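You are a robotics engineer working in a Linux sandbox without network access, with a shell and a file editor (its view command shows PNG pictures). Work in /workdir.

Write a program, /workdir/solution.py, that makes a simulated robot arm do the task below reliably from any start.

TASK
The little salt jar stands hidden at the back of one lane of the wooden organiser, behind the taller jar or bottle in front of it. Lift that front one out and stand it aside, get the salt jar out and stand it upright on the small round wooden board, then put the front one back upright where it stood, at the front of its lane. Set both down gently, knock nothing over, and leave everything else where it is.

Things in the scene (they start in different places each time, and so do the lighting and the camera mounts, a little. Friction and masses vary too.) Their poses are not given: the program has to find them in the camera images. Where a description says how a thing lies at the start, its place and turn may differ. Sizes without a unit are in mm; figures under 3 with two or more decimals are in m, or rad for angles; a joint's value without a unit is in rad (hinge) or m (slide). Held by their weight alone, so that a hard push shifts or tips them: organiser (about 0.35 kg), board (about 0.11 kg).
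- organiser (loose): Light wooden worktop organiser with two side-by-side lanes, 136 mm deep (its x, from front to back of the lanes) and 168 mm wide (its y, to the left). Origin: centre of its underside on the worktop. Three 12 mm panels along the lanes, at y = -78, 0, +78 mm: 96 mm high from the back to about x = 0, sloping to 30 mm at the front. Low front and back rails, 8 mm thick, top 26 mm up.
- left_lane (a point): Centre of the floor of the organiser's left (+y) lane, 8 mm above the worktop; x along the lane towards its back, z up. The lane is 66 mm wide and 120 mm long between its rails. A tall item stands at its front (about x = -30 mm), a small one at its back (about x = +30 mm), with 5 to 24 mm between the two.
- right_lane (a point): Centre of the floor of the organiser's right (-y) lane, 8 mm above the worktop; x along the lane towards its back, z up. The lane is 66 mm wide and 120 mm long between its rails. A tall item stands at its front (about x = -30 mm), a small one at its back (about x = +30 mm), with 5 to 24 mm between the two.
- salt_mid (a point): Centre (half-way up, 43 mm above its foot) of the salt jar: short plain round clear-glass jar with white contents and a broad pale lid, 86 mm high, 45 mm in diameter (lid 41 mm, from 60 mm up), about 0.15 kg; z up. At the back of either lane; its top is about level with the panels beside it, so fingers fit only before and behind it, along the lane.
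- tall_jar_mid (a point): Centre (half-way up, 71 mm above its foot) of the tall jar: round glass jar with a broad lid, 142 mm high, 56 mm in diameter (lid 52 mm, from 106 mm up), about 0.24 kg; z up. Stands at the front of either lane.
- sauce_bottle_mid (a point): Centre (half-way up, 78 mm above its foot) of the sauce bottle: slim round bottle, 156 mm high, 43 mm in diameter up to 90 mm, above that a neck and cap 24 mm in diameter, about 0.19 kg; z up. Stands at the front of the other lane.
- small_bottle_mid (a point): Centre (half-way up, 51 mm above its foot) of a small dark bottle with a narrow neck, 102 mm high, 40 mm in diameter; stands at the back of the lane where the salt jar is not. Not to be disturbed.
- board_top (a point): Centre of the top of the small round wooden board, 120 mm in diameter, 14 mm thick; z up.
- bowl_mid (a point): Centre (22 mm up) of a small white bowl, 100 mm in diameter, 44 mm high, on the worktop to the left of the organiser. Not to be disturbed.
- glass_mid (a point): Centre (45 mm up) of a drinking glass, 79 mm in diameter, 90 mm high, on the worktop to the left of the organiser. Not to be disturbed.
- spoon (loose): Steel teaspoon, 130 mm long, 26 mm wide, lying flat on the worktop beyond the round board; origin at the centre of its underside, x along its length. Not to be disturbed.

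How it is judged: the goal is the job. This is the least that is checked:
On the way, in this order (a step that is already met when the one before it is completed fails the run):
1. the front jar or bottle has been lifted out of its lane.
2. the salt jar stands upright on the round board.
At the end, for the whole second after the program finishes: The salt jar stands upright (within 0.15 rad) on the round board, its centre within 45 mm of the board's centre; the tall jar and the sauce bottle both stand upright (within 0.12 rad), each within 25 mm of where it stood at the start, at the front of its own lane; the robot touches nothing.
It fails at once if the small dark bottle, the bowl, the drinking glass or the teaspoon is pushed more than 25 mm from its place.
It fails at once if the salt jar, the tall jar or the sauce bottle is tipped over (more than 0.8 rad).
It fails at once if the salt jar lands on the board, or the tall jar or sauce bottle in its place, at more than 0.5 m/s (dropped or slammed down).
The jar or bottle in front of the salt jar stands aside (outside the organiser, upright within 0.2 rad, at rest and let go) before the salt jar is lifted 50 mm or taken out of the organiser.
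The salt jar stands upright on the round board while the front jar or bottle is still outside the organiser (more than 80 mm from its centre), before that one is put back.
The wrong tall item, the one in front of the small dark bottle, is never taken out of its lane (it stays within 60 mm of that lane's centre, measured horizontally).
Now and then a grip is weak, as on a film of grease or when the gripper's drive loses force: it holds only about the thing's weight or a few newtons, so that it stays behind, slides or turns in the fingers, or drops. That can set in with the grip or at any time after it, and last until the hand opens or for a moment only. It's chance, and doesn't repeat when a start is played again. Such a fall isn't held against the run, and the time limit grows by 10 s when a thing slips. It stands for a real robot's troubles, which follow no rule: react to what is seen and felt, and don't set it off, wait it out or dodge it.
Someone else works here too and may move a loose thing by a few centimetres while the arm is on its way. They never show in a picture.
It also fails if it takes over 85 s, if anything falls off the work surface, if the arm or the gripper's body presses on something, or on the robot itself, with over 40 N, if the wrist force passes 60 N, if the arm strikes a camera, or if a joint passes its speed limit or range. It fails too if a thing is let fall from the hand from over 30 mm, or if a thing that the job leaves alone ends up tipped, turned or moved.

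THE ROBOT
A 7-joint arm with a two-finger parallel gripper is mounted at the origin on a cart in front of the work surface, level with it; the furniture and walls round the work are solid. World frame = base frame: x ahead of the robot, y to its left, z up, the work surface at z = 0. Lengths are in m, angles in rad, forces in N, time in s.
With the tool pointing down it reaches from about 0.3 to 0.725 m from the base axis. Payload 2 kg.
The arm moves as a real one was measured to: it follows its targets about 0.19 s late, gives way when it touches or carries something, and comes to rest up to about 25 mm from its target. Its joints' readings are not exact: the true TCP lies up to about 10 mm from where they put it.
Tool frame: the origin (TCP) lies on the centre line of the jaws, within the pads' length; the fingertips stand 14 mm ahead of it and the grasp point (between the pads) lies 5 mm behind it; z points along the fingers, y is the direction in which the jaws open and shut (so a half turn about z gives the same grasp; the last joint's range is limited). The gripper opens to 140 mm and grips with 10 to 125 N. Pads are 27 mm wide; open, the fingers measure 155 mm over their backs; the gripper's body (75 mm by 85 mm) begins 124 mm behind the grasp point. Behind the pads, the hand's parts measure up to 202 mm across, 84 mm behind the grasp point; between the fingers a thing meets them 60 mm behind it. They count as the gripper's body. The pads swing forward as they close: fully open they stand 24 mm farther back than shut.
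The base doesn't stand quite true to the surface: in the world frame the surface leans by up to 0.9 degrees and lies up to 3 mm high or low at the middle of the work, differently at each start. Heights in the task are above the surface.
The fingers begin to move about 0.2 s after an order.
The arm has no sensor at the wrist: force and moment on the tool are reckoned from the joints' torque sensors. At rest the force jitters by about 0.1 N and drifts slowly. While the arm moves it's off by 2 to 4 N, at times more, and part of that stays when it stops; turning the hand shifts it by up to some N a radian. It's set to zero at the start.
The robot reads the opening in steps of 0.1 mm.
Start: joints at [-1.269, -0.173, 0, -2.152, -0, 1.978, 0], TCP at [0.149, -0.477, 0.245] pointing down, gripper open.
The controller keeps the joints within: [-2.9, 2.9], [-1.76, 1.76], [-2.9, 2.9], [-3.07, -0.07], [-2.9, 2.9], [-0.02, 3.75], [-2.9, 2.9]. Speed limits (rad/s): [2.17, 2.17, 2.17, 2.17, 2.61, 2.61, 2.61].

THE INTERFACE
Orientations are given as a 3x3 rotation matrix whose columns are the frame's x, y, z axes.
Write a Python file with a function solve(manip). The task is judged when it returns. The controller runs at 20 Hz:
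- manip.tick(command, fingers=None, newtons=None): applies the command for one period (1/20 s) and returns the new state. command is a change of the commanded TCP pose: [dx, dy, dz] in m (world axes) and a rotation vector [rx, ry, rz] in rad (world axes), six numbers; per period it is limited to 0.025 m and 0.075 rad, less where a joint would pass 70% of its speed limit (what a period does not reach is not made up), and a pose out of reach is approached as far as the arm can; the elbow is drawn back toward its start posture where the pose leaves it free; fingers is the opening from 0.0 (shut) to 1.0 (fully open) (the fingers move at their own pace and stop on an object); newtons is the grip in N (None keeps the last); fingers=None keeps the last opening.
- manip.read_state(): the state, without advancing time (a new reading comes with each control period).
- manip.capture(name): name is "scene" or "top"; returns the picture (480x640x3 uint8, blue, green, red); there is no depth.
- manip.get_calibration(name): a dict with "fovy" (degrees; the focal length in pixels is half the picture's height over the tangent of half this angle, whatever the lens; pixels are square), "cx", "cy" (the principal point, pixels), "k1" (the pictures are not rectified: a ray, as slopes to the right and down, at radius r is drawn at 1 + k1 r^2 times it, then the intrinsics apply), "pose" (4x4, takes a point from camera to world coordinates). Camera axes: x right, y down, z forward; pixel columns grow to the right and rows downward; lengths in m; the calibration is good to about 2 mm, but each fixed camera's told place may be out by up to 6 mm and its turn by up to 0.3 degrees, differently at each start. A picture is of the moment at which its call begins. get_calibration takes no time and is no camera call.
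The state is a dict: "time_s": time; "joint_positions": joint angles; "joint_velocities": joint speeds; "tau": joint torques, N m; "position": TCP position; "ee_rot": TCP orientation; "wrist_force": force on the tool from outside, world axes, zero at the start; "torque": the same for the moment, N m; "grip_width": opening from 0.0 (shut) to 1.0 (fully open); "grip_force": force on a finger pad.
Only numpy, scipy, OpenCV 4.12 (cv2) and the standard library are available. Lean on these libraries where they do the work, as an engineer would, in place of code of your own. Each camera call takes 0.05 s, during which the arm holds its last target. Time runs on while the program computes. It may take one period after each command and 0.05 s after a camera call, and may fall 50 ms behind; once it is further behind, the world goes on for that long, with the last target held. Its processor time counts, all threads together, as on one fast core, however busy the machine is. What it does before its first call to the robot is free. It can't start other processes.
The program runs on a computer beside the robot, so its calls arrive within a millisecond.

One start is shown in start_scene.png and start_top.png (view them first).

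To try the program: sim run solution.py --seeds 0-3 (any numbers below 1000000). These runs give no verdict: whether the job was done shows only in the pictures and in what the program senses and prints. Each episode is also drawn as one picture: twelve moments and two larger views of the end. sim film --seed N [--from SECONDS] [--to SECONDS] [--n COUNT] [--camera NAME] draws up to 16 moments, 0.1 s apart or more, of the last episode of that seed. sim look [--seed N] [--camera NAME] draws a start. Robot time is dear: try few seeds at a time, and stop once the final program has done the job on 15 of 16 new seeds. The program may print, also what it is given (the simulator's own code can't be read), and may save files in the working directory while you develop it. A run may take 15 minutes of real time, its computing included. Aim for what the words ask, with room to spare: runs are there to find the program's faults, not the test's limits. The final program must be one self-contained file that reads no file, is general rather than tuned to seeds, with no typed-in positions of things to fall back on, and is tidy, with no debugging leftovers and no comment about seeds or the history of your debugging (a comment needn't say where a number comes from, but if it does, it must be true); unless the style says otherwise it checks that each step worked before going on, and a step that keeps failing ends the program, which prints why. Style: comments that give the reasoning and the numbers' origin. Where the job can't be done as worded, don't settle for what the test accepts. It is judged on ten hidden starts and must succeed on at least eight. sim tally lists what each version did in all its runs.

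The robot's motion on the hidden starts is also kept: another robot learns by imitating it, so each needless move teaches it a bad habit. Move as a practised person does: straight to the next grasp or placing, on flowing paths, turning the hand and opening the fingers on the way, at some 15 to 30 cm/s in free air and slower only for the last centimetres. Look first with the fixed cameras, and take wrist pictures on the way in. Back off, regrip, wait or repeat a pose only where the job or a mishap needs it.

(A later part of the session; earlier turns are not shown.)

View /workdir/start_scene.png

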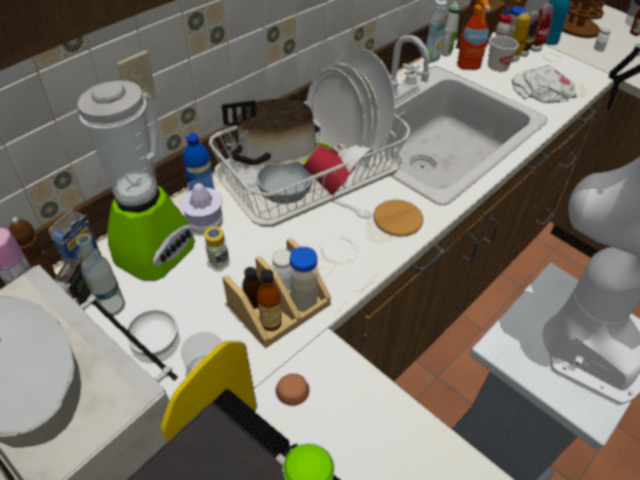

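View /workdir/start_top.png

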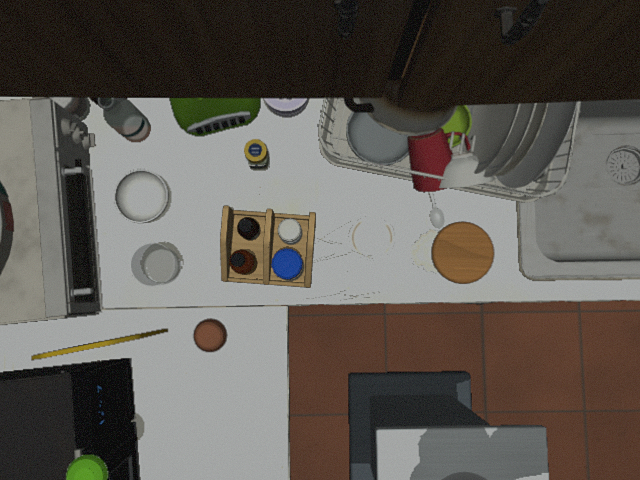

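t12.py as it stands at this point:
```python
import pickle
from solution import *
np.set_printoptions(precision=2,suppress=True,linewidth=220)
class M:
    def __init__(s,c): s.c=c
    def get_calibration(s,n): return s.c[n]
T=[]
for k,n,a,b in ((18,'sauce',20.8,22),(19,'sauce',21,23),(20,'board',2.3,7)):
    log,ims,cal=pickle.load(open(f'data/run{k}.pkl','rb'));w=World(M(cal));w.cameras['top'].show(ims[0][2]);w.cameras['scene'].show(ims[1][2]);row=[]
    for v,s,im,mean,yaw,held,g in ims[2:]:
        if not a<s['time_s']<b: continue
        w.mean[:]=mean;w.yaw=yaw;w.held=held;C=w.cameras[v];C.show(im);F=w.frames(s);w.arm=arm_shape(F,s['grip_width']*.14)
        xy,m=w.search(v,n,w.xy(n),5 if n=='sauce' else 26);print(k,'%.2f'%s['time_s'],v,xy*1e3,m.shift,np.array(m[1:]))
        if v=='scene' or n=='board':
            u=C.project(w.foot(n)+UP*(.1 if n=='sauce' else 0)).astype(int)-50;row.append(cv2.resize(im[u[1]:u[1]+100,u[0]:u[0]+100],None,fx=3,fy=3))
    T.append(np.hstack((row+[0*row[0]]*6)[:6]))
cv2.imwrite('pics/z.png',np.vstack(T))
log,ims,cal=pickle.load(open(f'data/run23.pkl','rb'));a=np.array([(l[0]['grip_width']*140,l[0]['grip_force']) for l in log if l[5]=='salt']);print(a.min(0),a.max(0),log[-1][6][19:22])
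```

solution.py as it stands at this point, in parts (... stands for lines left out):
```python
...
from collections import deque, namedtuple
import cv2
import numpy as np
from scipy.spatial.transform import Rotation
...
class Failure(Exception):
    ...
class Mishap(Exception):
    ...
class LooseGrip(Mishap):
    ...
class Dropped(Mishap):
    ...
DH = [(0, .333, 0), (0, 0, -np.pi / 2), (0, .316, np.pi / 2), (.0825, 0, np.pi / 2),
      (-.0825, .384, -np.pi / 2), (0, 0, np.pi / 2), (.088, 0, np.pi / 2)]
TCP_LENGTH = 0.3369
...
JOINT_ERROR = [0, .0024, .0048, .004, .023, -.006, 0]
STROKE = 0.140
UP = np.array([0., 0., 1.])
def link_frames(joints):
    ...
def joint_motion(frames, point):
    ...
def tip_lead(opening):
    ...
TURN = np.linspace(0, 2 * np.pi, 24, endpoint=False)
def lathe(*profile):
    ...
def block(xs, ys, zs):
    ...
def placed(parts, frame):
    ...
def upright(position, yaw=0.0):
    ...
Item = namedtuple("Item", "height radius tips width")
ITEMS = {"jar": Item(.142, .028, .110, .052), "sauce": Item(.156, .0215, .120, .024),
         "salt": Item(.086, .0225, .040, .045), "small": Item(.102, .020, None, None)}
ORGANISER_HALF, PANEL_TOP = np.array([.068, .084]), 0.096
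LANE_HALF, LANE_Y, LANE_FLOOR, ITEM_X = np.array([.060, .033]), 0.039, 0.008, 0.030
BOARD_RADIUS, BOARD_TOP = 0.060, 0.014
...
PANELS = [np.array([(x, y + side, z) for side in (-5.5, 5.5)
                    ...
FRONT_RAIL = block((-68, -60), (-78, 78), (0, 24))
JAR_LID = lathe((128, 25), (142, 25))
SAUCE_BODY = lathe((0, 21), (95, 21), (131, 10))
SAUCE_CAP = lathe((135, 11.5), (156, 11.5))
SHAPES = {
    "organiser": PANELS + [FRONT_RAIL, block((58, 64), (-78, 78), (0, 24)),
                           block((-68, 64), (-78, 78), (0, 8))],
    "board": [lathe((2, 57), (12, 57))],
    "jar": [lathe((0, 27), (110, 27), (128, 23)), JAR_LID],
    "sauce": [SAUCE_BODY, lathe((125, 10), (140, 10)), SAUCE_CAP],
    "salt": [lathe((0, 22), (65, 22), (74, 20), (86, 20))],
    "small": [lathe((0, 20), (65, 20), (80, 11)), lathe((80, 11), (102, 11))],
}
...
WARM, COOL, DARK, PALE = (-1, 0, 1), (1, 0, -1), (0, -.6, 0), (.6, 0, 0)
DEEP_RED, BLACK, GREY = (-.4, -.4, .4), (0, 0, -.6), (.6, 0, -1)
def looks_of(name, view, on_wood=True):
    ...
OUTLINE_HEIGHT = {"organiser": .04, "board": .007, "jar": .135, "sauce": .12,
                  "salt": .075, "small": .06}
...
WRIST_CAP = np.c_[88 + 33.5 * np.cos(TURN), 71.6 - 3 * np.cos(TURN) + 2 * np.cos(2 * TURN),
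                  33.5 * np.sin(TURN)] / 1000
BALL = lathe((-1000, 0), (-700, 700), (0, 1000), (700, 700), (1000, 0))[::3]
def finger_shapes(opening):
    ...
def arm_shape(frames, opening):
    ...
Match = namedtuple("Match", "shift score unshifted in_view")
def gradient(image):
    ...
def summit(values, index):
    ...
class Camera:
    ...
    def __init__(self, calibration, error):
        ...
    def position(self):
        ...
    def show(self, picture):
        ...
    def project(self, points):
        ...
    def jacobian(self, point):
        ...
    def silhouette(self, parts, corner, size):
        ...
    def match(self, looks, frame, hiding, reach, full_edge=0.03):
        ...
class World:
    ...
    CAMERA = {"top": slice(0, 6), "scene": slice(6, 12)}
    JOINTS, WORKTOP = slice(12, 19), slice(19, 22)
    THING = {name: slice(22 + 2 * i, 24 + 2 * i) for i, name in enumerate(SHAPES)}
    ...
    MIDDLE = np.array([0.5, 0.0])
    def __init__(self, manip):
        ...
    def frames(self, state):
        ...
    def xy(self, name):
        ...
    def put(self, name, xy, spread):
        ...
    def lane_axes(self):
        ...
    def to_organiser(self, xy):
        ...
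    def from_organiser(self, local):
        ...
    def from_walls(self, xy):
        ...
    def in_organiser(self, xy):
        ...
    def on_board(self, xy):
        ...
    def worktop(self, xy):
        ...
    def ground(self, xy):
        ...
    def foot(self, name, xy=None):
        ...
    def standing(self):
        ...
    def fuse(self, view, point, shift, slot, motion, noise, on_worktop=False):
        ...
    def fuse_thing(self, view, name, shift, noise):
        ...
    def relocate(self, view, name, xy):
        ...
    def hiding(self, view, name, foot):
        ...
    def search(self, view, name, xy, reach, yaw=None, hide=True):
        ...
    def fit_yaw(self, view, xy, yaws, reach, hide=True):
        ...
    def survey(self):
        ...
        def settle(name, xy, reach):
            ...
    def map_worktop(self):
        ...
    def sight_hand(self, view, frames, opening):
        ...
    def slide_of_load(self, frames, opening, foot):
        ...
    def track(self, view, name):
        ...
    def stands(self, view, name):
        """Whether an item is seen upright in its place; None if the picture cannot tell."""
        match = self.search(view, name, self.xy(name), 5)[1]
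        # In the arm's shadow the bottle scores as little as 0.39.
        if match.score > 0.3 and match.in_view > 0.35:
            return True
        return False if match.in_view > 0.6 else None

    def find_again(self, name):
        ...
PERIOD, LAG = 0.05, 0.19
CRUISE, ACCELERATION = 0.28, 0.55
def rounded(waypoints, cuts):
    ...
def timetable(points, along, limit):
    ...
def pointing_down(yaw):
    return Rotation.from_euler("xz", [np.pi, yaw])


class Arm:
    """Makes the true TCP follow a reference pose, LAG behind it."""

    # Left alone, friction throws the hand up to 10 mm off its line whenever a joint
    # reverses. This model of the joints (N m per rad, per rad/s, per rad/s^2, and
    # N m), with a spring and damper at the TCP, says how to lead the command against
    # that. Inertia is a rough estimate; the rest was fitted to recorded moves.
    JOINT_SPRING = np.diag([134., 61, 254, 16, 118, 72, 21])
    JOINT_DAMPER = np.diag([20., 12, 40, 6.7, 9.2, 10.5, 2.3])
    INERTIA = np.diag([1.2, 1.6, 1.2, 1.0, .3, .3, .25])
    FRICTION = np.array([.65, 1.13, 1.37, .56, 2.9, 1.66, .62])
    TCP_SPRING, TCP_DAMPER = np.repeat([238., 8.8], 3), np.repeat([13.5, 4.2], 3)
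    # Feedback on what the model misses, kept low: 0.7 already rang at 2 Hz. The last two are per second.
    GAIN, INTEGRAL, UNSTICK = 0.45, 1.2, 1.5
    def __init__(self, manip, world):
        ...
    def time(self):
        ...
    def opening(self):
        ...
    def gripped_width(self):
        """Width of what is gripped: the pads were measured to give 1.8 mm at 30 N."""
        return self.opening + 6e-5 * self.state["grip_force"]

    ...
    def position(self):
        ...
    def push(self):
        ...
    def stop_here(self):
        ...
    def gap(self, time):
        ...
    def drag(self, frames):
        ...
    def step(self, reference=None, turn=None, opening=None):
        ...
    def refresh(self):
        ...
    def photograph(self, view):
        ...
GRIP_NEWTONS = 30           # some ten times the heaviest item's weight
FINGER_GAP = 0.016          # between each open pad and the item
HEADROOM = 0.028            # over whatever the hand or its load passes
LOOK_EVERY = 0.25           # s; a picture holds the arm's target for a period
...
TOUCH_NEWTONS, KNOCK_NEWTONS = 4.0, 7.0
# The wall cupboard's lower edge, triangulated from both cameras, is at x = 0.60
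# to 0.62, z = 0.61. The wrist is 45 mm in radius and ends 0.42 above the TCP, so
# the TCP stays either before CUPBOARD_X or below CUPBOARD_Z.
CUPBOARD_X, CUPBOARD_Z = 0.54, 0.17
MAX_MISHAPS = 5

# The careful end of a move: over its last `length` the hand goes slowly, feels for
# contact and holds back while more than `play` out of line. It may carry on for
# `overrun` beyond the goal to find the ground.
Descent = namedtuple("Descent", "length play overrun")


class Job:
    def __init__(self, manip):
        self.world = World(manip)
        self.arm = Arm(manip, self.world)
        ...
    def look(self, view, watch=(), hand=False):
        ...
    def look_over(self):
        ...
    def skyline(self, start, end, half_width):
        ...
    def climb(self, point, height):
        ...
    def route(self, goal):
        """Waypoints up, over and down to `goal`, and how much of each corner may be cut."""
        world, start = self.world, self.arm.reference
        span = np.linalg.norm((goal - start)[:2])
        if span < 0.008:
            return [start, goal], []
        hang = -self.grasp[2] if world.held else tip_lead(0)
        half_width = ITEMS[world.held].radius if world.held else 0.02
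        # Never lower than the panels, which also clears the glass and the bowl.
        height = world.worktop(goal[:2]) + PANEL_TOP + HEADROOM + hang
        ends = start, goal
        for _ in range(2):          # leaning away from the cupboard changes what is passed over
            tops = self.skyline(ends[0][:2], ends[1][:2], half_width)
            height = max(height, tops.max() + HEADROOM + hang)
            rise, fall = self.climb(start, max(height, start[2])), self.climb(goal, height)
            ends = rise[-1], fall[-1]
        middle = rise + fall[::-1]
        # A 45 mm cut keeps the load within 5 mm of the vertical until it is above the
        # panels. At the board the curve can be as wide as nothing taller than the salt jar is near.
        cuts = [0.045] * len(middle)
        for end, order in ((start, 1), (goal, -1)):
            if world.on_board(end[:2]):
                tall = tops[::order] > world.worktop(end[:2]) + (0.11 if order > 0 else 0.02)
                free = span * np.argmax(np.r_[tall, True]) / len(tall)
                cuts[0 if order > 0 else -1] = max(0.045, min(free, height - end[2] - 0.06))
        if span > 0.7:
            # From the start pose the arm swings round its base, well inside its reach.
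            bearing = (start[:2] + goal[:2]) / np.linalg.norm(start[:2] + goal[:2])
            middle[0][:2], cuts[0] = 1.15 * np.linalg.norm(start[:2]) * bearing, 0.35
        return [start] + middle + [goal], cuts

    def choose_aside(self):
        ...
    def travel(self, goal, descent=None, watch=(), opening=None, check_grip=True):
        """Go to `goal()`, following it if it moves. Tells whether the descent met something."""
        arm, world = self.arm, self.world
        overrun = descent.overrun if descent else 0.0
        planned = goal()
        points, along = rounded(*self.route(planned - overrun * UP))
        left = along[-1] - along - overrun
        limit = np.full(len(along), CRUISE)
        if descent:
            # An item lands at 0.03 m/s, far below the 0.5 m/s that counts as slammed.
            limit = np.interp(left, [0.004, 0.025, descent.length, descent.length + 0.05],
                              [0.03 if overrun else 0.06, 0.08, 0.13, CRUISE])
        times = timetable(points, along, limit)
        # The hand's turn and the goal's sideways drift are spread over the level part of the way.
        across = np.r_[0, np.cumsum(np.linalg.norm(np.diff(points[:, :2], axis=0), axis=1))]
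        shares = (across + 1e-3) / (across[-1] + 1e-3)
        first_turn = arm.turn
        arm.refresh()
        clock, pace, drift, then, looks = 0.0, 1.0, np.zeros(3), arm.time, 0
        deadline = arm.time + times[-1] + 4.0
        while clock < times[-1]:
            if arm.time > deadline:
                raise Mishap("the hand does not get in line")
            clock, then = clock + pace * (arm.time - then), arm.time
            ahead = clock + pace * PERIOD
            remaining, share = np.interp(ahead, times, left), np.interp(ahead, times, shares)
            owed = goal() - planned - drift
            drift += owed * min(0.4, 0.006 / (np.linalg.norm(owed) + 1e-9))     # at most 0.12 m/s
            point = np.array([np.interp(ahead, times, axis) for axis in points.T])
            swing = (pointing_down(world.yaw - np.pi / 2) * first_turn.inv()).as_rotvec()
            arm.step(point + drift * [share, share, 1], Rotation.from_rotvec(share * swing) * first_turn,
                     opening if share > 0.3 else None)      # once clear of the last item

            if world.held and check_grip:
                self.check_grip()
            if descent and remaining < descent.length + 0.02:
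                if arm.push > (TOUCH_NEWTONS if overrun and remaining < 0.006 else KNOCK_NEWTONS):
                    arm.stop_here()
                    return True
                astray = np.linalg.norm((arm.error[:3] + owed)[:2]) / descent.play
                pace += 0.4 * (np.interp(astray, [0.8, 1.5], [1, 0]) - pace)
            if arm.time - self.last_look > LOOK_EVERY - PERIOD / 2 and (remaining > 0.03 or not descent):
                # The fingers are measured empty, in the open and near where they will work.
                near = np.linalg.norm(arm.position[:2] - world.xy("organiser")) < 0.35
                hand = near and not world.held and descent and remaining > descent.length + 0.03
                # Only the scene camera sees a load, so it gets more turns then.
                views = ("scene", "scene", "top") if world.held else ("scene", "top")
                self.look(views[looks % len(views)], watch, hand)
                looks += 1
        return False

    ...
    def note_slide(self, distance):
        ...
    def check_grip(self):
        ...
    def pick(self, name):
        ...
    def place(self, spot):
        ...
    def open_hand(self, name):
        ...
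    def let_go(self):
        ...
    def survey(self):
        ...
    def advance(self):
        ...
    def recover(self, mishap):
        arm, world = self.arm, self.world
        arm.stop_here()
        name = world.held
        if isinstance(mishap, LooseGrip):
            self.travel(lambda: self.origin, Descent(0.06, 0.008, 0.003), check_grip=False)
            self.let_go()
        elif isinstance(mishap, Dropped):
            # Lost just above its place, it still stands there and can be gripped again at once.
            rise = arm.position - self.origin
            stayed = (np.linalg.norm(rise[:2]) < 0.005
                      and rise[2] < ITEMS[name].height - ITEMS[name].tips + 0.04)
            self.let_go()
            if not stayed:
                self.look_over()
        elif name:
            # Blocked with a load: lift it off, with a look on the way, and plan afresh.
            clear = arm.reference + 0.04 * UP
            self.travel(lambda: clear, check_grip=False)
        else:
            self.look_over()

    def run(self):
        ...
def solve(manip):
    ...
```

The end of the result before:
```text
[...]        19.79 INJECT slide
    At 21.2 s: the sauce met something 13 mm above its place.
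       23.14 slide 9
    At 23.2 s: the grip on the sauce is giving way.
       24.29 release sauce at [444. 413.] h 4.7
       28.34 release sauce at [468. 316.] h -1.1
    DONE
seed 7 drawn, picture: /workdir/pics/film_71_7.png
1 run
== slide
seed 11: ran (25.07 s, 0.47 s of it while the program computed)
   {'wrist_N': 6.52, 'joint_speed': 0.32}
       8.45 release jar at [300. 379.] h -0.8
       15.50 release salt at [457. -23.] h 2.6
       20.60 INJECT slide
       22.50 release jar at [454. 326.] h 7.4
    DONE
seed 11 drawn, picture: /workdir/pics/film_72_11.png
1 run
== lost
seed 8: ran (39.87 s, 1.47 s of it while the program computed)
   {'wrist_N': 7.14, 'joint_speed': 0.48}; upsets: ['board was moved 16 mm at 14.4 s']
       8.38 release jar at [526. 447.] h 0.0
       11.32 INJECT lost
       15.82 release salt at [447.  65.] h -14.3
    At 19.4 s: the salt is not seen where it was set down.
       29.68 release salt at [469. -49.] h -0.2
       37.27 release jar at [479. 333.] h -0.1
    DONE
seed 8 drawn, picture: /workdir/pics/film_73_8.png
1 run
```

```bash
cd /workdir; python3 - <<'E'
s=open('solution.py').read()
def rep(a,b):
    global s
    assert s.count(a)==1,(s.count(a),a)
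    s=s.replace(a,b)
rep('''# The careful end of a move: over its last `length` the hand goes slowly, feels for
# contact and holds back while more than `play` out of line. It may carry on for
# `overrun` beyond the goal to find the ground.
Descent = namedtuple("Descent", "length play overrun")''','''# The careful end of a move: over its last `length` the hand slows from `speed`,
# feels for contact and holds back while more than `play` out of line. It may carry
# on for `overrun` beyond the goal to find the ground.
Descent = namedtuple("Descent", "length play overrun speed", defaults=[0.13])''')
rep("[0.03 if overrun else 0.06, 0.08, 0.13, CRUISE])","[0.03 if overrun else 0.06, min(0.08, descent.speed),\n                               descent.speed, CRUISE])")
rep('''            self.travel(lambda: self.origin, Descent(0.06, 0.008, 0.003), check_grip=False)
''','''            # Back down, slowly because it may hang lower than thought, for a fresh grip.
            self.travel(lambda: self.origin, Descent(0.06, 0.008, 0.003, 0.06), check_grip=False)
''')
rep("        if span > 0.7:","        if self.origin is None and span > 0.7:")
rep('''Width of what is gripped: the pads were measured to give 1.8 mm at 30 N."""
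        return self.opening + 6e-5 * self.state["grip_force"]''','''Width of what is gripped: the pads were measured to give up to 1.8 mm at 30 N."""
        return self.opening + 6e-5 * min(self.state["grip_force"], 70)''')
rep("    # Feedback on what the model misses, kept low: 0.7 already rang at 2 Hz. The last two are per second.","    # Feedback on what the model misses (the last two per second); much more and the\n    # lagging arm rings at about 2 Hz.")
rep("In the arm's shadow the bottle scores as little as 0.39.","The limit is low because in the arm's shadow the bottle scores only about 0.4.")
open('solution.py','w').write(s)
E
cat > t13.py <<'E'
exec(open('t12.py').read().split('T=[]')[0])
R=[]
for k in (0,2,9,10,13,15,17,18,19,20,21,22,23):
    log,ims,cal=pickle.load(open(f'data/run{k}.pkl','rb'));w=World(M(cal));w.cameras['top'].show(ims[0][2]);w.cameras['scene'].show(ims[1][2]);home={}
    for v,s,im,mean,yaw,held,g in ims[3:]:
        w.mean[:]=mean;w.yaw=yaw;w.held=held;C=w.cameras[v];C.show(im);F=w.frames(s);w.arm=arm_shape(F,s['grip_width']*.14)
        for n in ('jar','sauce'):
            home.setdefault(n,w.xy(n))
            if not w.in_organiser(w.xy(n)) and held!=n:
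                m=w.search(v,n,home[n],5)[1]
                if m.in_view>.35:R.append((n,v,m.score))
        if held is None and not w.on_board(w.xy('salt')):
            m=w.search(v,'salt',w.xy('board'),5)[1]
            if m.in_view>.35:R.append(('salt',v,m.score))
for key in sorted({r[:2] for r in R}): print(key,np.percentile([r[2] for r in R if r[:2]==key],[50,90,99,100]))
E
python3 t13.py; awk 'length>100{print FILENAME": "FNR": "length}' solution.py; cat solution.py
```

```text
('jar', 'scene') [0. 0. 0. 0.]
('jar', 'top') [0.03 0.09 0.1  0.1 ]
('salt', 'scene') [0.   0.02 0.1  0.14]
('salt', 'top') [0.   0.04 0.09 0.1 ]
('sauce', 'scene') [0.   0.24 0.31 0.34]
('sauce', 'top') [0.   0.15 0.23 0.23]
solution.py: 244: 101
solution.py: 327: 101
solution.py: 436: 101
solution.py: 783: 106
solution.py: 888: 105
solution.py: 899: 105
solution.py: 949: 102
"""Fetch the salt jar from behind the tall item in the organiser.

Three pick-and-place moves, all with the hand pointing down and the jaws along
the lanes: front item aside, salt jar to the board, front item back.

The cameras' told poses and the joint readings are together out by more than
the lanes allow (5 mm either side of the tall jar). So one Kalman filter holds
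those errors together with the places of the things, and it is fed on the move
with pictures of the things, the fingertips and the cap on top of the wrist.

Lengths are in m unless they are arguments of `lathe` or `block`, which take mm.
"""
from collections import deque, namedtuple

import cv2
import numpy as np
from scipy.spatial.transform import Rotation

cv2.setNumThreads(1)


class Failure(Exception):
    """The job cannot go on."""


class Mishap(Exception):
    """A step went wrong and is worth another try."""


class LooseGrip(Mishap):
    """The grip gave way while the item was still over the place it came from."""


class Dropped(Mishap):
    """The item is no longer between the fingers."""


# ---------------------------------------------------------------- the arm's geometry
# Modified Denavit-Hartenberg rows (a, d, alpha) of a Panda; with TCP_LENGTH
# they reproduce the TCP that the robot reports for its joint readings.
DH = [(0, .333, 0), (0, 0, -np.pi / 2), (0, .316, np.pi / 2), (.0825, 0, np.pi / 2),
      (-.0825, .384, -np.pi / 2), (0, 0, np.pi / 2), (.088, 0, np.pi / 2)]
TCP_LENGTH = 0.3369
# Usual error of the joint readings, fitted to pictures of the hand in both cameras.
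JOINT_ERROR = [0, .0024, .0048, .004, .023, -.006, 0]
STROKE = 0.140
UP = np.array([0., 0., 1.])


def link_frames(joints):
    """Frames of the seven links, then of the TCP."""
    frame, frames = np.eye(4), []
    for (a, d, alpha), q in zip(DH, joints):
        c, s, ca, sa = np.cos(q), np.sin(q), np.cos(alpha), np.sin(alpha)
        frame = frame @ np.array([[c, -s, 0, a], [s * ca, c * ca, -sa, -d * sa],
                                  [s * sa, c * sa, ca, d * ca], [0, 0, 0, 1]])
        frames.append(frame)
    tcp = frame.copy()
    tcp[:3, 3] += TCP_LENGTH * frame[:3, 2]
    return frames + [tcp]


def joint_motion(frames, point):
    """Jacobian: velocity of `point` and angular velocity of the hand per unit of joint speed."""
    axes, origins = np.array(frames)[:7, :3, 2], np.array(frames)[:7, :3, 3]
    return np.r_[np.cross(axes, point - origins).T, axes.T]


def tip_lead(opening):
    """How far the fingertips stand ahead of the TCP.

    They swing on an arc, here one of 100 mm radius chosen to give the stated
    14 mm when shut and 24 mm less when fully open.
    """
    return 0.014 - 0.1 * (1 - np.sqrt(1 - (opening / 0.2 - 0.049) ** 2))


# ---------------------------------------------------------------- shapes
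# A shape is a list of convex parts, each given by its corner points.
TURN = np.linspace(0, 2 * np.pi, 24, endpoint=False)


def lathe(*profile):
    """Convex solid of revolution from (height, radius) pairs."""
    return np.vstack([np.c_[r * np.cos(TURN), r * np.sin(TURN), np.full(TURN.size, z)]
                      for z, r in profile]) / 1000


def block(xs, ys, zs):
    """Box from its extents."""
    return np.array([(x, y, z) for x in xs for y in ys for z in zs]) / 1000


def placed(parts, frame):
    return [part @ frame[:3, :3].T + frame[:3, 3] for part in parts]


def upright(position, yaw=0.0):
    frame = np.eye(4)
    frame[:2, :2] = [[np.cos(yaw), -np.sin(yaw)], [np.sin(yaw), np.cos(yaw)]]
    frame[:3, 3] = position
    return frame


# Sizes from the task. `tips` is how far above the foot the fingertips grip and
# `width` what they meet there. The tall items are held by the top, which keeps
# the rear finger above the salt jar; the salt jar by its body, round its centre.
Item = namedtuple("Item", "height radius tips width")
ITEMS = {"jar": Item(.142, .028, .110, .052), "sauce": Item(.156, .0215, .120, .024),
         "salt": Item(.086, .0225, .040, .045), "small": Item(.102, .020, None, None)}
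ORGANISER_HALF, PANEL_TOP = np.array([.068, .084]), 0.096
LANE_HALF, LANE_Y, LANE_FLOOR, ITEM_X = np.array([.060, .033]), 0.039, 0.008, 0.030
BOARD_RADIUS, BOARD_TOP = 0.060, 0.014

# Outlines as the cameras show them: the task's sizes, trimmed by a few mm where
# that fitted the pictures better. Shoulders and lid depths are from the pictures.
PANELS = [np.array([(x, y + side, z) for side in (-5.5, 5.5)
                    for x, z in ((-68, 0), (-68, 24), (4, 91), (64, 91), (64, 0))]) / 1000
          for y in (-78, 0, 78)]
FRONT_RAIL = block((-68, -60), (-78, 78), (0, 24))
JAR_LID = lathe((128, 25), (142, 25))
SAUCE_BODY = lathe((0, 21), (95, 21), (131, 10))
SAUCE_CAP = lathe((135, 11.5), (156, 11.5))
SHAPES = {
    "organiser": PANELS + [FRONT_RAIL, block((58, 64), (-78, 78), (0, 24)),
                           block((-68, 64), (-78, 78), (0, 8))],
    "board": [lathe((2, 57), (12, 57))],
    "jar": [lathe((0, 27), (110, 27), (128, 23)), JAR_LID],
    "sauce": [SAUCE_BODY, lathe((125, 10), (140, 10)), SAUCE_CAP],
    "salt": [lathe((0, 22), (65, 22), (74, 20), (86, 20))],
    "small": [lathe((0, 20), (65, 20), (80, 11)), lathe((80, 11), (102, 11))],
}

# Colour mixes: weights of blue, green and red, with the worktop as white. Wood
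# is warm in light and shade alike, while the worktop and its shadows are neutral.
WARM, COOL, DARK, PALE = (-1, 0, 1), (1, 0, -1), (0, -.6, 0), (.6, 0, 0)
DEEP_RED, BLACK, GREY = (-.4, -.4, .4), (0, 0, -.6), (.6, 0, -1)


def looks_of(name, view, on_wood=True):
    """The parts of a thing, each with the colour in which it stands out in that view."""
    whole = SHAPES[name]
    if name == "jar":
        return [([JAR_LID], COOL)]
    if name == "sauce":
        return ([(whole, DARK), ([SAUCE_CAP], COOL)] if view == "top"
                else [([SAUCE_BODY], DEEP_RED), ([SAUCE_CAP], BLACK)])
    if name == "salt":
        if not on_wood:
            return [(whole, DARK)]
        return [(whole, COOL), ([lathe((86, 20))], PALE)] if view == "top" else [(whole, GREY)]
    return [(whole, DARK if name == "small" else WARM)]


# Height of the middle of those outlines above the thing's foot.
OUTLINE_HEIGHT = {"organiser": .04, "board": .007, "jar": .135, "sauce": .12,
                  "salt": .075, "small": .06}

# The dark cap on the wrist, in the frame of link 6, fitted to top pictures.
WRIST_CAP = np.c_[88 + 33.5 * np.cos(TURN), 71.6 - 3 * np.cos(TURN) + 2 * np.cos(2 * TURN),
                  33.5 * np.sin(TURN)] / 1000
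BALL = lathe((-1000, 0), (-700, 700), (0, 1000), (700, 700), (1000, 0))[::3]


def finger_shapes(opening):
    """Pads with their shoulders, and the linkage above them, fitted to scene pictures."""
    half, tip = 500 * opening, 1000 * tip_lead(opening) - 1
    fingers, linkage = [], []
    for side in (-1, 1):
        fingers += [block((-11.5, 11.5), (side * half, side * (half + 7.5)), (tip, tip - 74)),
                    block((-12, 12), (side * half, side * (half + 28)), (tip - 74, tip - 99))]
        linkage.append(np.vstack([
            block((-15, 15), (side * (half - 8), side * (half + 32)), (tip - 100,)),
            block((-20, 20), (0, side * 75), (-135,))]))
    return fingers, linkage


def arm_shape(frames, opening):
    """Generous outline of the whole arm, for leaving out what it hides."""
    fingers, linkage = finger_shapes(opening)
    elbow, wrist = frames[3][:3, 3], frames[4][:3, 3]
    return (placed(fingers + linkage + [lathe((-125, 50), (-420, 55))], frames[7])
            + [np.vstack([elbow + 0.09 * BALL, wrist + 0.125 * BALL])])


# ---------------------------------------------------------------- pictures
Match = namedtuple("Match", "shift score unshifted in_view")


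def gradient(image):
    image = cv2.GaussianBlur(image, (5, 5), 0.7)
    return np.dstack([cv2.Sobel(image, cv2.CV_32F, 1, 0, scale=1 / 8),
                      cv2.Sobel(image, cv2.CV_32F, 0, 1, scale=1 / 8)])


def summit(values, index):
    """Place of a maximum between samples, from the parabola through its neighbours."""
    if index in (0, len(values) - 1):
        return float(index)
    before, at, after = values[index - 1:index + 2]
    return index + 0.5 * (after - before) / max(2 * at - before - after, 1e-9)


class Camera:
    """One fixed camera and its latest picture."""

    def __init__(self, calibration, error):
        self.pose, self.k1 = np.array(calibration["pose"]), calibration["k1"]
        self.focal = 240 / np.tan(np.radians(calibration["fovy"]) / 2)
        self.centre = np.array([calibration["cx"], calibration["cy"]])
        self.error = error          # live view of the filter's shift and turn for this camera
        self.picture = self.white = None

    @property
    def position(self):
        return self.pose[:3, 3] + self.error[:3]

    def show(self, picture):
        """Take in a picture. White is the worktop, the brightest large area of the first."""
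        self.picture = picture
        if self.white is None:
            pixels = picture[::6, ::6].reshape(-1, 3)
            level = pixels.min(1)
            self.white = np.median(pixels[level >= np.percentile(level, 80)], 0)

    def project(self, points):
        axes = cv2.Rodrigues(self.error[3:])[0] @ self.pose[:3, :3]
        local = (points - self.position) @ axes
        slope = local[..., :2] / local[..., 2:]
        # The lens formula folds back far outside the picture, hence the limit.
        r2 = np.minimum((slope ** 2).sum(-1, keepdims=True), 1.0)
        return slope * (1 + self.k1 * r2) * self.focal + self.centre

    def jacobian(self, point):
        """Pixels per metre that `point` moves in the picture."""
        return (self.project(point + 1e-4 * np.eye(3)) - self.project(point)).T / 1e-4

    def silhouette(self, parts, corner, size):
        """Share of each pixel of a window that the parts cover (drawn 3 times finer)."""
        fine = np.zeros((3 * size[1], 3 * size[0]), np.uint8)
        for part in parts:
            outline = ((self.project(part) - corner) * 3 + 1) * 16
            cv2.fillConvexPoly(fine, cv2.convexHull(outline.round().astype(np.int32)), 255, shift=4)
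        return cv2.resize(fine, size.tolist(), interpolation=cv2.INTER_AREA).astype(np.float32) / 255

    def match(self, looks, frame, hiding, reach, full_edge=0.03):
        """Slide the outlines `looks`, placed at `frame`, up to `reach` pixels over the picture.

        Outline behind the parts in `hiding` does not count. Edges steeper than
        `full_edge` (of white per pixel) count alike, so that a lit side does not
        outvote a shaded one. A perfect fit scores nearly 1.
        """
        looks = [(placed(parts, frame), colour) for parts, colour in looks]
        pixels = self.project(np.vstack([part for parts, _ in looks for part in parts]))
        corner = np.floor(pixels.min(0)).astype(int) - 4
        size = np.ceil(pixels.max(0)).astype(int) + 5 - corner
        columns, rows = (corner[i] + np.arange(size[i]) for i in (0, 1))
        clear = 1 - cv2.dilate(self.silhouette(hiding, corner, size), np.ones((5, 5)))
        clear *= np.outer((rows > 1) & (rows < 478), (columns > 1) & (columns < 638))
        if not clear.any():
            return Match(np.zeros(2), 0.0, 0.0, 0.0)
        window = cv2.getRectSubPix(self.picture, (size + 2 * reach).tolist(),
                                   (corner + (size - 1) / 2).tolist(), patchType=cv2.CV_32F)
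        score, seen, whole = 0, 1e-6, 1e-6
        for parts, colour in looks:
            model = gradient(self.silhouette(parts, corner, size))
            edges = gradient(cv2.transform(window, np.array([colour / self.white])))
            edges /= np.sqrt(edges[..., :1] ** 2 + edges[..., 1:] ** 2 + full_edge ** 2)
            score = score + cv2.matchTemplate(edges, model * clear[..., None], cv2.TM_CCORR)
            strength = np.hypot(model[..., 0], model[..., 1])
            seen, whole = seen + (strength * clear).sum(), whole + strength.sum()
        row, column = np.unravel_index(score.argmax(), score.shape)
        shift = np.array([summit(score[row], column), summit(score[:, column], row)]) - reach
        best = score[row, column] if np.abs(shift).max() < reach else 0.0
        return Match(shift, best / seen, score[reach, reach] / seen, seen / whole)


# ---------------------------------------------------------------- what is where
class World:
    """Kalman filter over the errors of cameras, joints and worktop, and the things' places."""

    CAMERA = {"top": slice(0, 6), "scene": slice(6, 12)}
    JOINTS, WORKTOP = slice(12, 19), slice(19, 22)
    THING = {name: slice(22 + 2 * i, 24 + 2 * i) for i, name in enumerate(SHAPES)}
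    # Middle of the arm's reach straight ahead: the worktop's lean is reckoned about it.
    MIDDLE = np.array([0.5, 0.0])

    def __init__(self, manip):
        # Spreads are about half the task's limits; 3 mrad a joint is some 3 mm at the TCP.
        spread = np.r_[([.003] * 3 + [.002] * 3) * 2, [.003] * 7, .002, .007, .007,
                       [.05] * 2 * len(SHAPES)]
        self.mean, self.cov = np.zeros(spread.size), np.diag(spread ** 2)
        self.mean[self.JOINTS] = JOINT_ERROR
        self.cameras = {name: Camera(manip.get_calibration(name), self.mean[slot])
                        for name, slot in self.CAMERA.items()}
        self.yaw = 0.0              # of the organiser
        self.held = None            # name of the item in the hand
        self.arm = []               # parts of the arm and its load in the latest picture
        self.floor_plan = None

    # -- places
    def frames(self, state):
        return link_frames(state["joint_positions"] + self.mean[self.JOINTS])

    def xy(self, name):
        return self.mean[self.THING[name]].copy()

    def put(self, name, xy, spread):
        """Forget what was known of a thing's place."""
        slot = self.THING[name]
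        self.mean[slot] = xy
        self.cov[slot, :] = self.cov[:, slot] = 0
        self.cov[slot, slot] = spread ** 2 * np.eye(2)

    @property
    def lane_axes(self):
        return upright(np.zeros(3), self.yaw)[:2, :2]

    def to_organiser(self, xy):
        return (xy - self.xy("organiser")) @ self.lane_axes

    def from_organiser(self, local):
        return self.xy("organiser") + self.lane_axes @ local

    def from_walls(self, xy):
        """Distance to the outside of the organiser; zero within it."""
        return np.linalg.norm(np.maximum(np.abs(self.to_organiser(xy)) - ORGANISER_HALF, 0), axis=-1)

    def in_organiser(self, xy):
        return self.from_walls(xy) == 0
< truncated lines 344-810 >
..._[out, max(knee, ceiling + 0.01)])
        return slope + [np.r_[out, height]]

    def route(self, goal):
        """Waypoints up, over and down to `goal`, and how much of each corner may be cut."""
        world, start = self.world, self.arm.reference
        span = np.linalg.norm((goal - start)[:2])
        if span < 0.008:
            return [start, goal], []
        hang = -self.grasp[2] if world.held else tip_lead(0)
        half_width = ITEMS[world.held].radius if world.held else 0.02
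        # Never lower than the panels, which also clears the glass and the bowl.
        height = world.worktop(goal[:2]) + PANEL_TOP + HEADROOM + hang
        ends = start, goal
        for _ in range(2):          # leaning away from the cupboard changes what is passed over
            tops = self.skyline(ends[0][:2], ends[1][:2], half_width)
            height = max(height, tops.max() + HEADROOM + hang)
            rise, fall = self.climb(start, max(height, start[2])), self.climb(goal, height)
            ends = rise[-1], fall[-1]
        middle = rise + fall[::-1]
        # A 45 mm cut keeps the load within 5 mm of the vertical until it is above the
        # panels. At the board the curve can be as wide as nothing taller than the salt jar is near.
        cuts = [0.045] * len(middle)
        for end, order in ((start, 1), (goal, -1)):
            if world.on_board(end[:2]):
                tall = tops[::order] > world.worktop(end[:2]) + (0.11 if order > 0 else 0.02)
                free = span * np.argmax(np.r_[tall, True]) / len(tall)
                cuts[0 if order > 0 else -1] = max(0.045, min(free, height - end[2] - 0.06))
        if self.origin is None and span > 0.7:
            # From the start pose the arm swings round its base, well inside its reach.
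            bearing = (start[:2] + goal[:2]) / np.linalg.norm(start[:2] + goal[:2])
            middle[0][:2], cuts[0] = 1.15 * np.linalg.norm(start[:2]) * bearing, 0.35
        return [start] + middle + [goal], cuts

    def choose_aside(self):
        """The handiest patch of bare worktop on which to stand the front item."""
        world, name, item = self.world, self.front, ITEMS[self.front]
        spots, room = world.floor_plan
        # The organiser and the board count where they are now as well as where first seen.
        from_board = np.linalg.norm(spots - world.xy("board"), axis=1)
        room = np.minimum.reduce([room, world.from_walls(spots), from_board - BOARD_RADIUS])
        # Clear of the cupboard and the robot's cart, and with room for the open hand
        # here, at the board and at the other items.
        usable = ((room > item.radius + 0.015) & (spots[:, 0] < CUPBOARD_X - 0.01)
                  & (np.linalg.norm(spots, axis=1) > 0.38) & (from_board > 0.115))
        for other in world.standing():
            usable &= np.linalg.norm(spots - world.xy(other), axis=1) > 0.11
        if not usable.any():
            raise Failure(f"there is no room to stand the {name} aside")
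        spots, room = spots[usable], room[usable]
        # A millimetre of room, up to 30 mm, is worth four of travel; and it keeps
        # near the organiser, because farther out stands clutter of unknown height.
        cost = (np.linalg.norm(spots - world.xy(name), axis=1)
                + 4 * np.maximum(item.radius + 0.03 - room, 0)
                + 4 * np.maximum(np.linalg.norm(spots - world.xy("organiser"), axis=1) - 0.2, 0))
        best = np.argsort(cost)[:80]
        lift = [self.skyline(world.xy(name), spots[i], item.radius).max() for i in best]
        return spots[best[np.argmin(cost[best] + 2 * np.array(lift))]]      # lifting is up and down

    # -- moving
    def travel(self, goal, descent=None, watch=(), opening=None, check_grip=True):
        """Go to `goal()`, following it if it moves. Tells whether the descent met something."""
        arm, world = self.arm, self.world
        overrun = descent.overrun if descent else 0.0
        planned = goal()
        points, along = rounded(*self.route(planned - overrun * UP))
        left = along[-1] - along - overrun
        limit = np.full(len(along), CRUISE)
        if descent:
            # An item lands at 0.03 m/s, far below the 0.5 m/s that counts as slammed.
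            limit = np.interp(left, [0.004, 0.025, descent.length, descent.length + 0.05],
                              [0.03 if overrun else 0.06, min(0.08, descent.speed),
                               descent.speed, CRUISE])
        times = timetable(points, along, limit)
        # The hand's turn and the goal's sideways drift are spread over the level part of the way.
        across = np.r_[0, np.cumsum(np.linalg.norm(np.diff(points[:, :2], axis=0), axis=1))]
        shares = (across + 1e-3) / (across[-1] + 1e-3)
        first_turn = arm.turn
        arm.refresh()
        clock, pace, drift, then, looks = 0.0, 1.0, np.zeros(3), arm.time, 0
        deadline = arm.time + times[-1] + 4.0
        while clock < times[-1]:
            if arm.time > deadline:
                raise Mishap("the hand does not get in line")
            clock, then = clock + pace * (arm.time - then), arm.time
            ahead = clock + pace * PERIOD
            remaining, share = np.interp(ahead, times, left), np.interp(ahead, times, shares)
            owed = goal() - planned - drift
            drift += owed * min(0.4, 0.006 / (np.linalg.norm(owed) + 1e-9))     # at most 0.12 m/s
            point = np.array([np.interp(ahead, times, axis) for axis in points.T])
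            swing = (pointing_down(world.yaw - np.pi / 2) * first_turn.inv()).as_rotvec()
            arm.step(point + drift * [share, share, 1], Rotation.from_rotvec(share * swing) * first_turn,
                     opening if share > 0.3 else None)      # once clear of the last item

            if world.held and check_grip:
                self.check_grip()
            if descent and remaining < descent.length + 0.02:
                if arm.push > (TOUCH_NEWTONS if overrun and remaining < 0.006 else KNOCK_NEWTONS):
                    arm.stop_here()
                    return True
                astray = np.linalg.norm((arm.error[:3] + owed)[:2]) / descent.play
                pace += 0.4 * (np.interp(astray, [0.8, 1.5], [1, 0]) - pace)
            if arm.time - self.last_look > LOOK_EVERY - PERIOD / 2 and (remaining > 0.03 or not descent):
                # The fingers are measured empty, in the open and near where they will work.
                near = np.linalg.norm(arm.position[:2] - world.xy("organiser")) < 0.35
                hand = near and not world.held and descent and remaining > descent.length + 0.03
                # Only the scene camera sees a load, so it gets more turns then.
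                views = ("scene", "scene", "top") if world.held else ("scene", "top")
                self.look(views[looks % len(views)], watch, hand)
                looks += 1
        return False

    # -- holding
    def note_slide(self, distance):
        """The load hangs lower now; the goal, and with it the path, rises by as much."""
        if distance:
            self.grasp[2] -= distance
            self.slid = True

    def check_grip(self):
        """React to a grip that fails, as told by the jaws' width and force and by the camera."""
        arm, name = self.arm, self.world.held
        narrowing = ITEMS[name].width - arm.gripped_width
        if narrowing > 0.008:
            raise Dropped(f"the {name} slipped out of the fingers")
        if name == "salt" and narrowing > 0.0025 and not self.slid:
            # The pads are on its 41 mm lid, so it has slid 20 to 46 mm.
            self.note_slide(0.033)
        self.sags = self.sags + 1 if arm.state["grip_force"] < GRIP_NEWTONS / 2 else 0
        if self.slid or self.sags >= 2:
            if np.linalg.norm((arm.reference - self.origin)[:2]) < 0.005:
                raise LooseGrip(f"the grip on the {name} is giving way")
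            arm.newtons = 2 * GRIP_NEWTONS      # under way, the nearest safe place is the goal

    def pick(self, name):
        arm, world, item = self.arm, self.world, ITEMS[name]
        self.doubts.pop(name, None)             # closing on it will tell
        above_foot = (item.tips + tip_lead(item.width)) * UP
        descent = Descent(item.height - item.tips + 0.01, FINGER_GAP / 2, 0.0)
        if self.travel(lambda: world.foot(name) + above_foot, descent, [name],
                       item.width + 2 * FINGER_GAP):
            raise Mishap(f"the fingers met something on the way down to the {name}")
        for other, misses in self.doubts.items():
            if misses >= 2:
                raise Mishap(f"the {other} is not seen where it was set down")
        # The fingers start as late as the arm arrives, so the order can go out now.
        arm.newtons, widths = GRIP_NEWTONS, []
        while len(widths) < 6 or (widths[-3] - widths[-1] > 0.0005 and len(widths) < 30):
            arm.step(opening=0.0)
            widths.append(arm.opening)
        if abs(arm.gripped_width - item.width) > 0.006:
            self.open_hand(name)
            raise Mishap(f"the fingers closed to {1000 * widths[-1]:.0f} mm, which is not the {name}")
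        # The pads have centred the item along the lanes, but not across.
        self.origin, lane = arm.position, world.lane_axes[:, 0]
        self.grasp = world.foot(name) - self.origin
        self.grasp[:2] -= lane * (self.grasp[:2] @ lane)
        world.held, self.slid, self.sags = name, False, 0

    def place(self, spot):
        """Stand the held item on `spot()`; the fingers open only once it is down."""
        arm, world, name = self.arm, self.world, self.world.held
        item = ITEMS[name]
        if world.in_organiser(spot()):
            # Stopping short here could mean the front rail, 18 mm above the lane's floor.
            descent = Descent(PANEL_TOP - 0.015, min(0.008, LANE_HALF[1] - item.radius), 0.018)
            early = 0.011
        else:
            # On open ground it can only mean that the item has slid down the pads.
            descent, early = Descent(0.04, 0.012, 0.018), item.height - item.tips
        self.travel(lambda: world.ground(spot()) - self.grasp, descent)
        height = (arm.position + self.grasp - world.ground(spot()))[2]
        if height > early:
            spots, room = world.floor_plan
            np.minimum(room, np.linalg.norm(spots - spot(), axis=1), out=room)
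            raise Mishap(f"the {name} met something {1000 * height:.0f} mm above its place")
        self.let_go()
        self.doubts[name] = 0

    def open_hand(self, name):
        width = ITEMS[name].width
        for _ in range(30):
            self.arm.step(opening=width + 2 * FINGER_GAP)
            if self.arm.opening > width + 0.008:
                return
        raise Failure("the fingers do not open")

    def let_go(self):
        name, self.world.held = self.world.held, None
        self.world.put(name, (self.arm.position + self.grasp)[:2], 0.002)
        self.open_hand(name)

    # -- the job, step by step
    def survey(self):
        world = self.world
        for view in world.cameras:
            self.arm.photograph(view)
        world.survey()
        local = {name: world.to_organiser(world.xy(name)) for name in ITEMS}
        self.front = min(("jar", "sauce"), key=lambda name: abs(local[name][1] - local["salt"][1]))
        # It goes back where it stood, but at least 5 mm clear of the panels and the rail.
        lane = np.array([0, np.sign(local[self.front][1]) * LANE_Y])
        play = np.maximum(LANE_HALF - ITEMS[self.front].radius - 0.005, 0)
        self.home = lane + np.clip(local[self.front] - lane, -play, play)

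    def advance(self):
        """Do what the state of things calls for next; tells whether the job is done."""
        arm, world, front = self.arm, self.world, self.front
        # The limits are two thirds of those in the task.
        salt_placed = np.linalg.norm(world.xy("salt") - world.xy("board")) < 0.03
        front_home = np.linalg.norm(world.to_organiser(world.xy(front)) - self.home) < 0.016
        if world.held == front or (world.in_organiser(world.xy(front)) and not salt_placed):
            # Still held means that it would not go down: aside, it gets a fresh grip.
            if not world.held:
                self.pick(front)
            aside = self.choose_aside()
            self.place(lambda: aside)
        elif not salt_placed:
            if not world.held:
                self.pick("salt")
            self.place(lambda: world.xy("board"))
        elif not front_home:
            self.pick(front)
            self.place(lambda: world.from_organiser(self.home))
        else:
            # Draw the fingertips clear of the top, and see that all stands as it should.
            top = world.foot(front)[2] + ITEMS[front].height
            clear = self.climb(arm.reference, max(arm.reference[2], top + 0.045))[0]
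            self.travel(lambda: clear)
            for _ in range(round(LAG / PERIOD)):
                self.look("scene")
            if self.doubts:
                raise Mishap(f"cannot see the {' or '.join(self.doubts)} standing in its place")
            return True
        return False

    def recover(self, mishap):
        arm, world = self.arm, self.world
        arm.stop_here()
        name = world.held
        if isinstance(mishap, LooseGrip):
            # Back down, slowly because it may hang lower than thought, for a fresh grip.
            self.travel(lambda: self.origin, Descent(0.06, 0.008, 0.003, 0.06), check_grip=False)
            self.let_go()
        elif isinstance(mishap, Dropped):
            # Lost just above its place, it still stands there and can be gripped again at once.
            rise = arm.position - self.origin
            stayed = (np.linalg.norm(rise[:2]) < 0.005
                      and rise[2] < ITEMS[name].height - ITEMS[name].tips + 0.04)
            self.let_go()
            if not stayed:
                self.look_over()
        elif name:
            # Blocked with a load: lift it off, with a look on the way, and plan afresh.
            clear = arm.reference + 0.04 * UP
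            self.travel(lambda: clear, check_grip=False)
        else:
            self.look_over()

    def run(self):
        self.survey()
        last = None
        for _ in range(MAX_MISHAPS):
            try:
                if last:
                    self.recover(last)
                while not self.advance():
                    pass
                return
            except Mishap as mishap:
                print(f"At {self.arm.time:.1f} s: {mishap}.")
                last = mishap
        raise Failure(f"{MAX_MISHAPS} mishaps, the last being that {last}")


def solve(manip):
    try:
        Job(manip).run()
        print("Done: the salt jar stands on the board and the front item is back in its lane.")
    except Failure as reason:
        print(f"Stopped: {reason}.")
```

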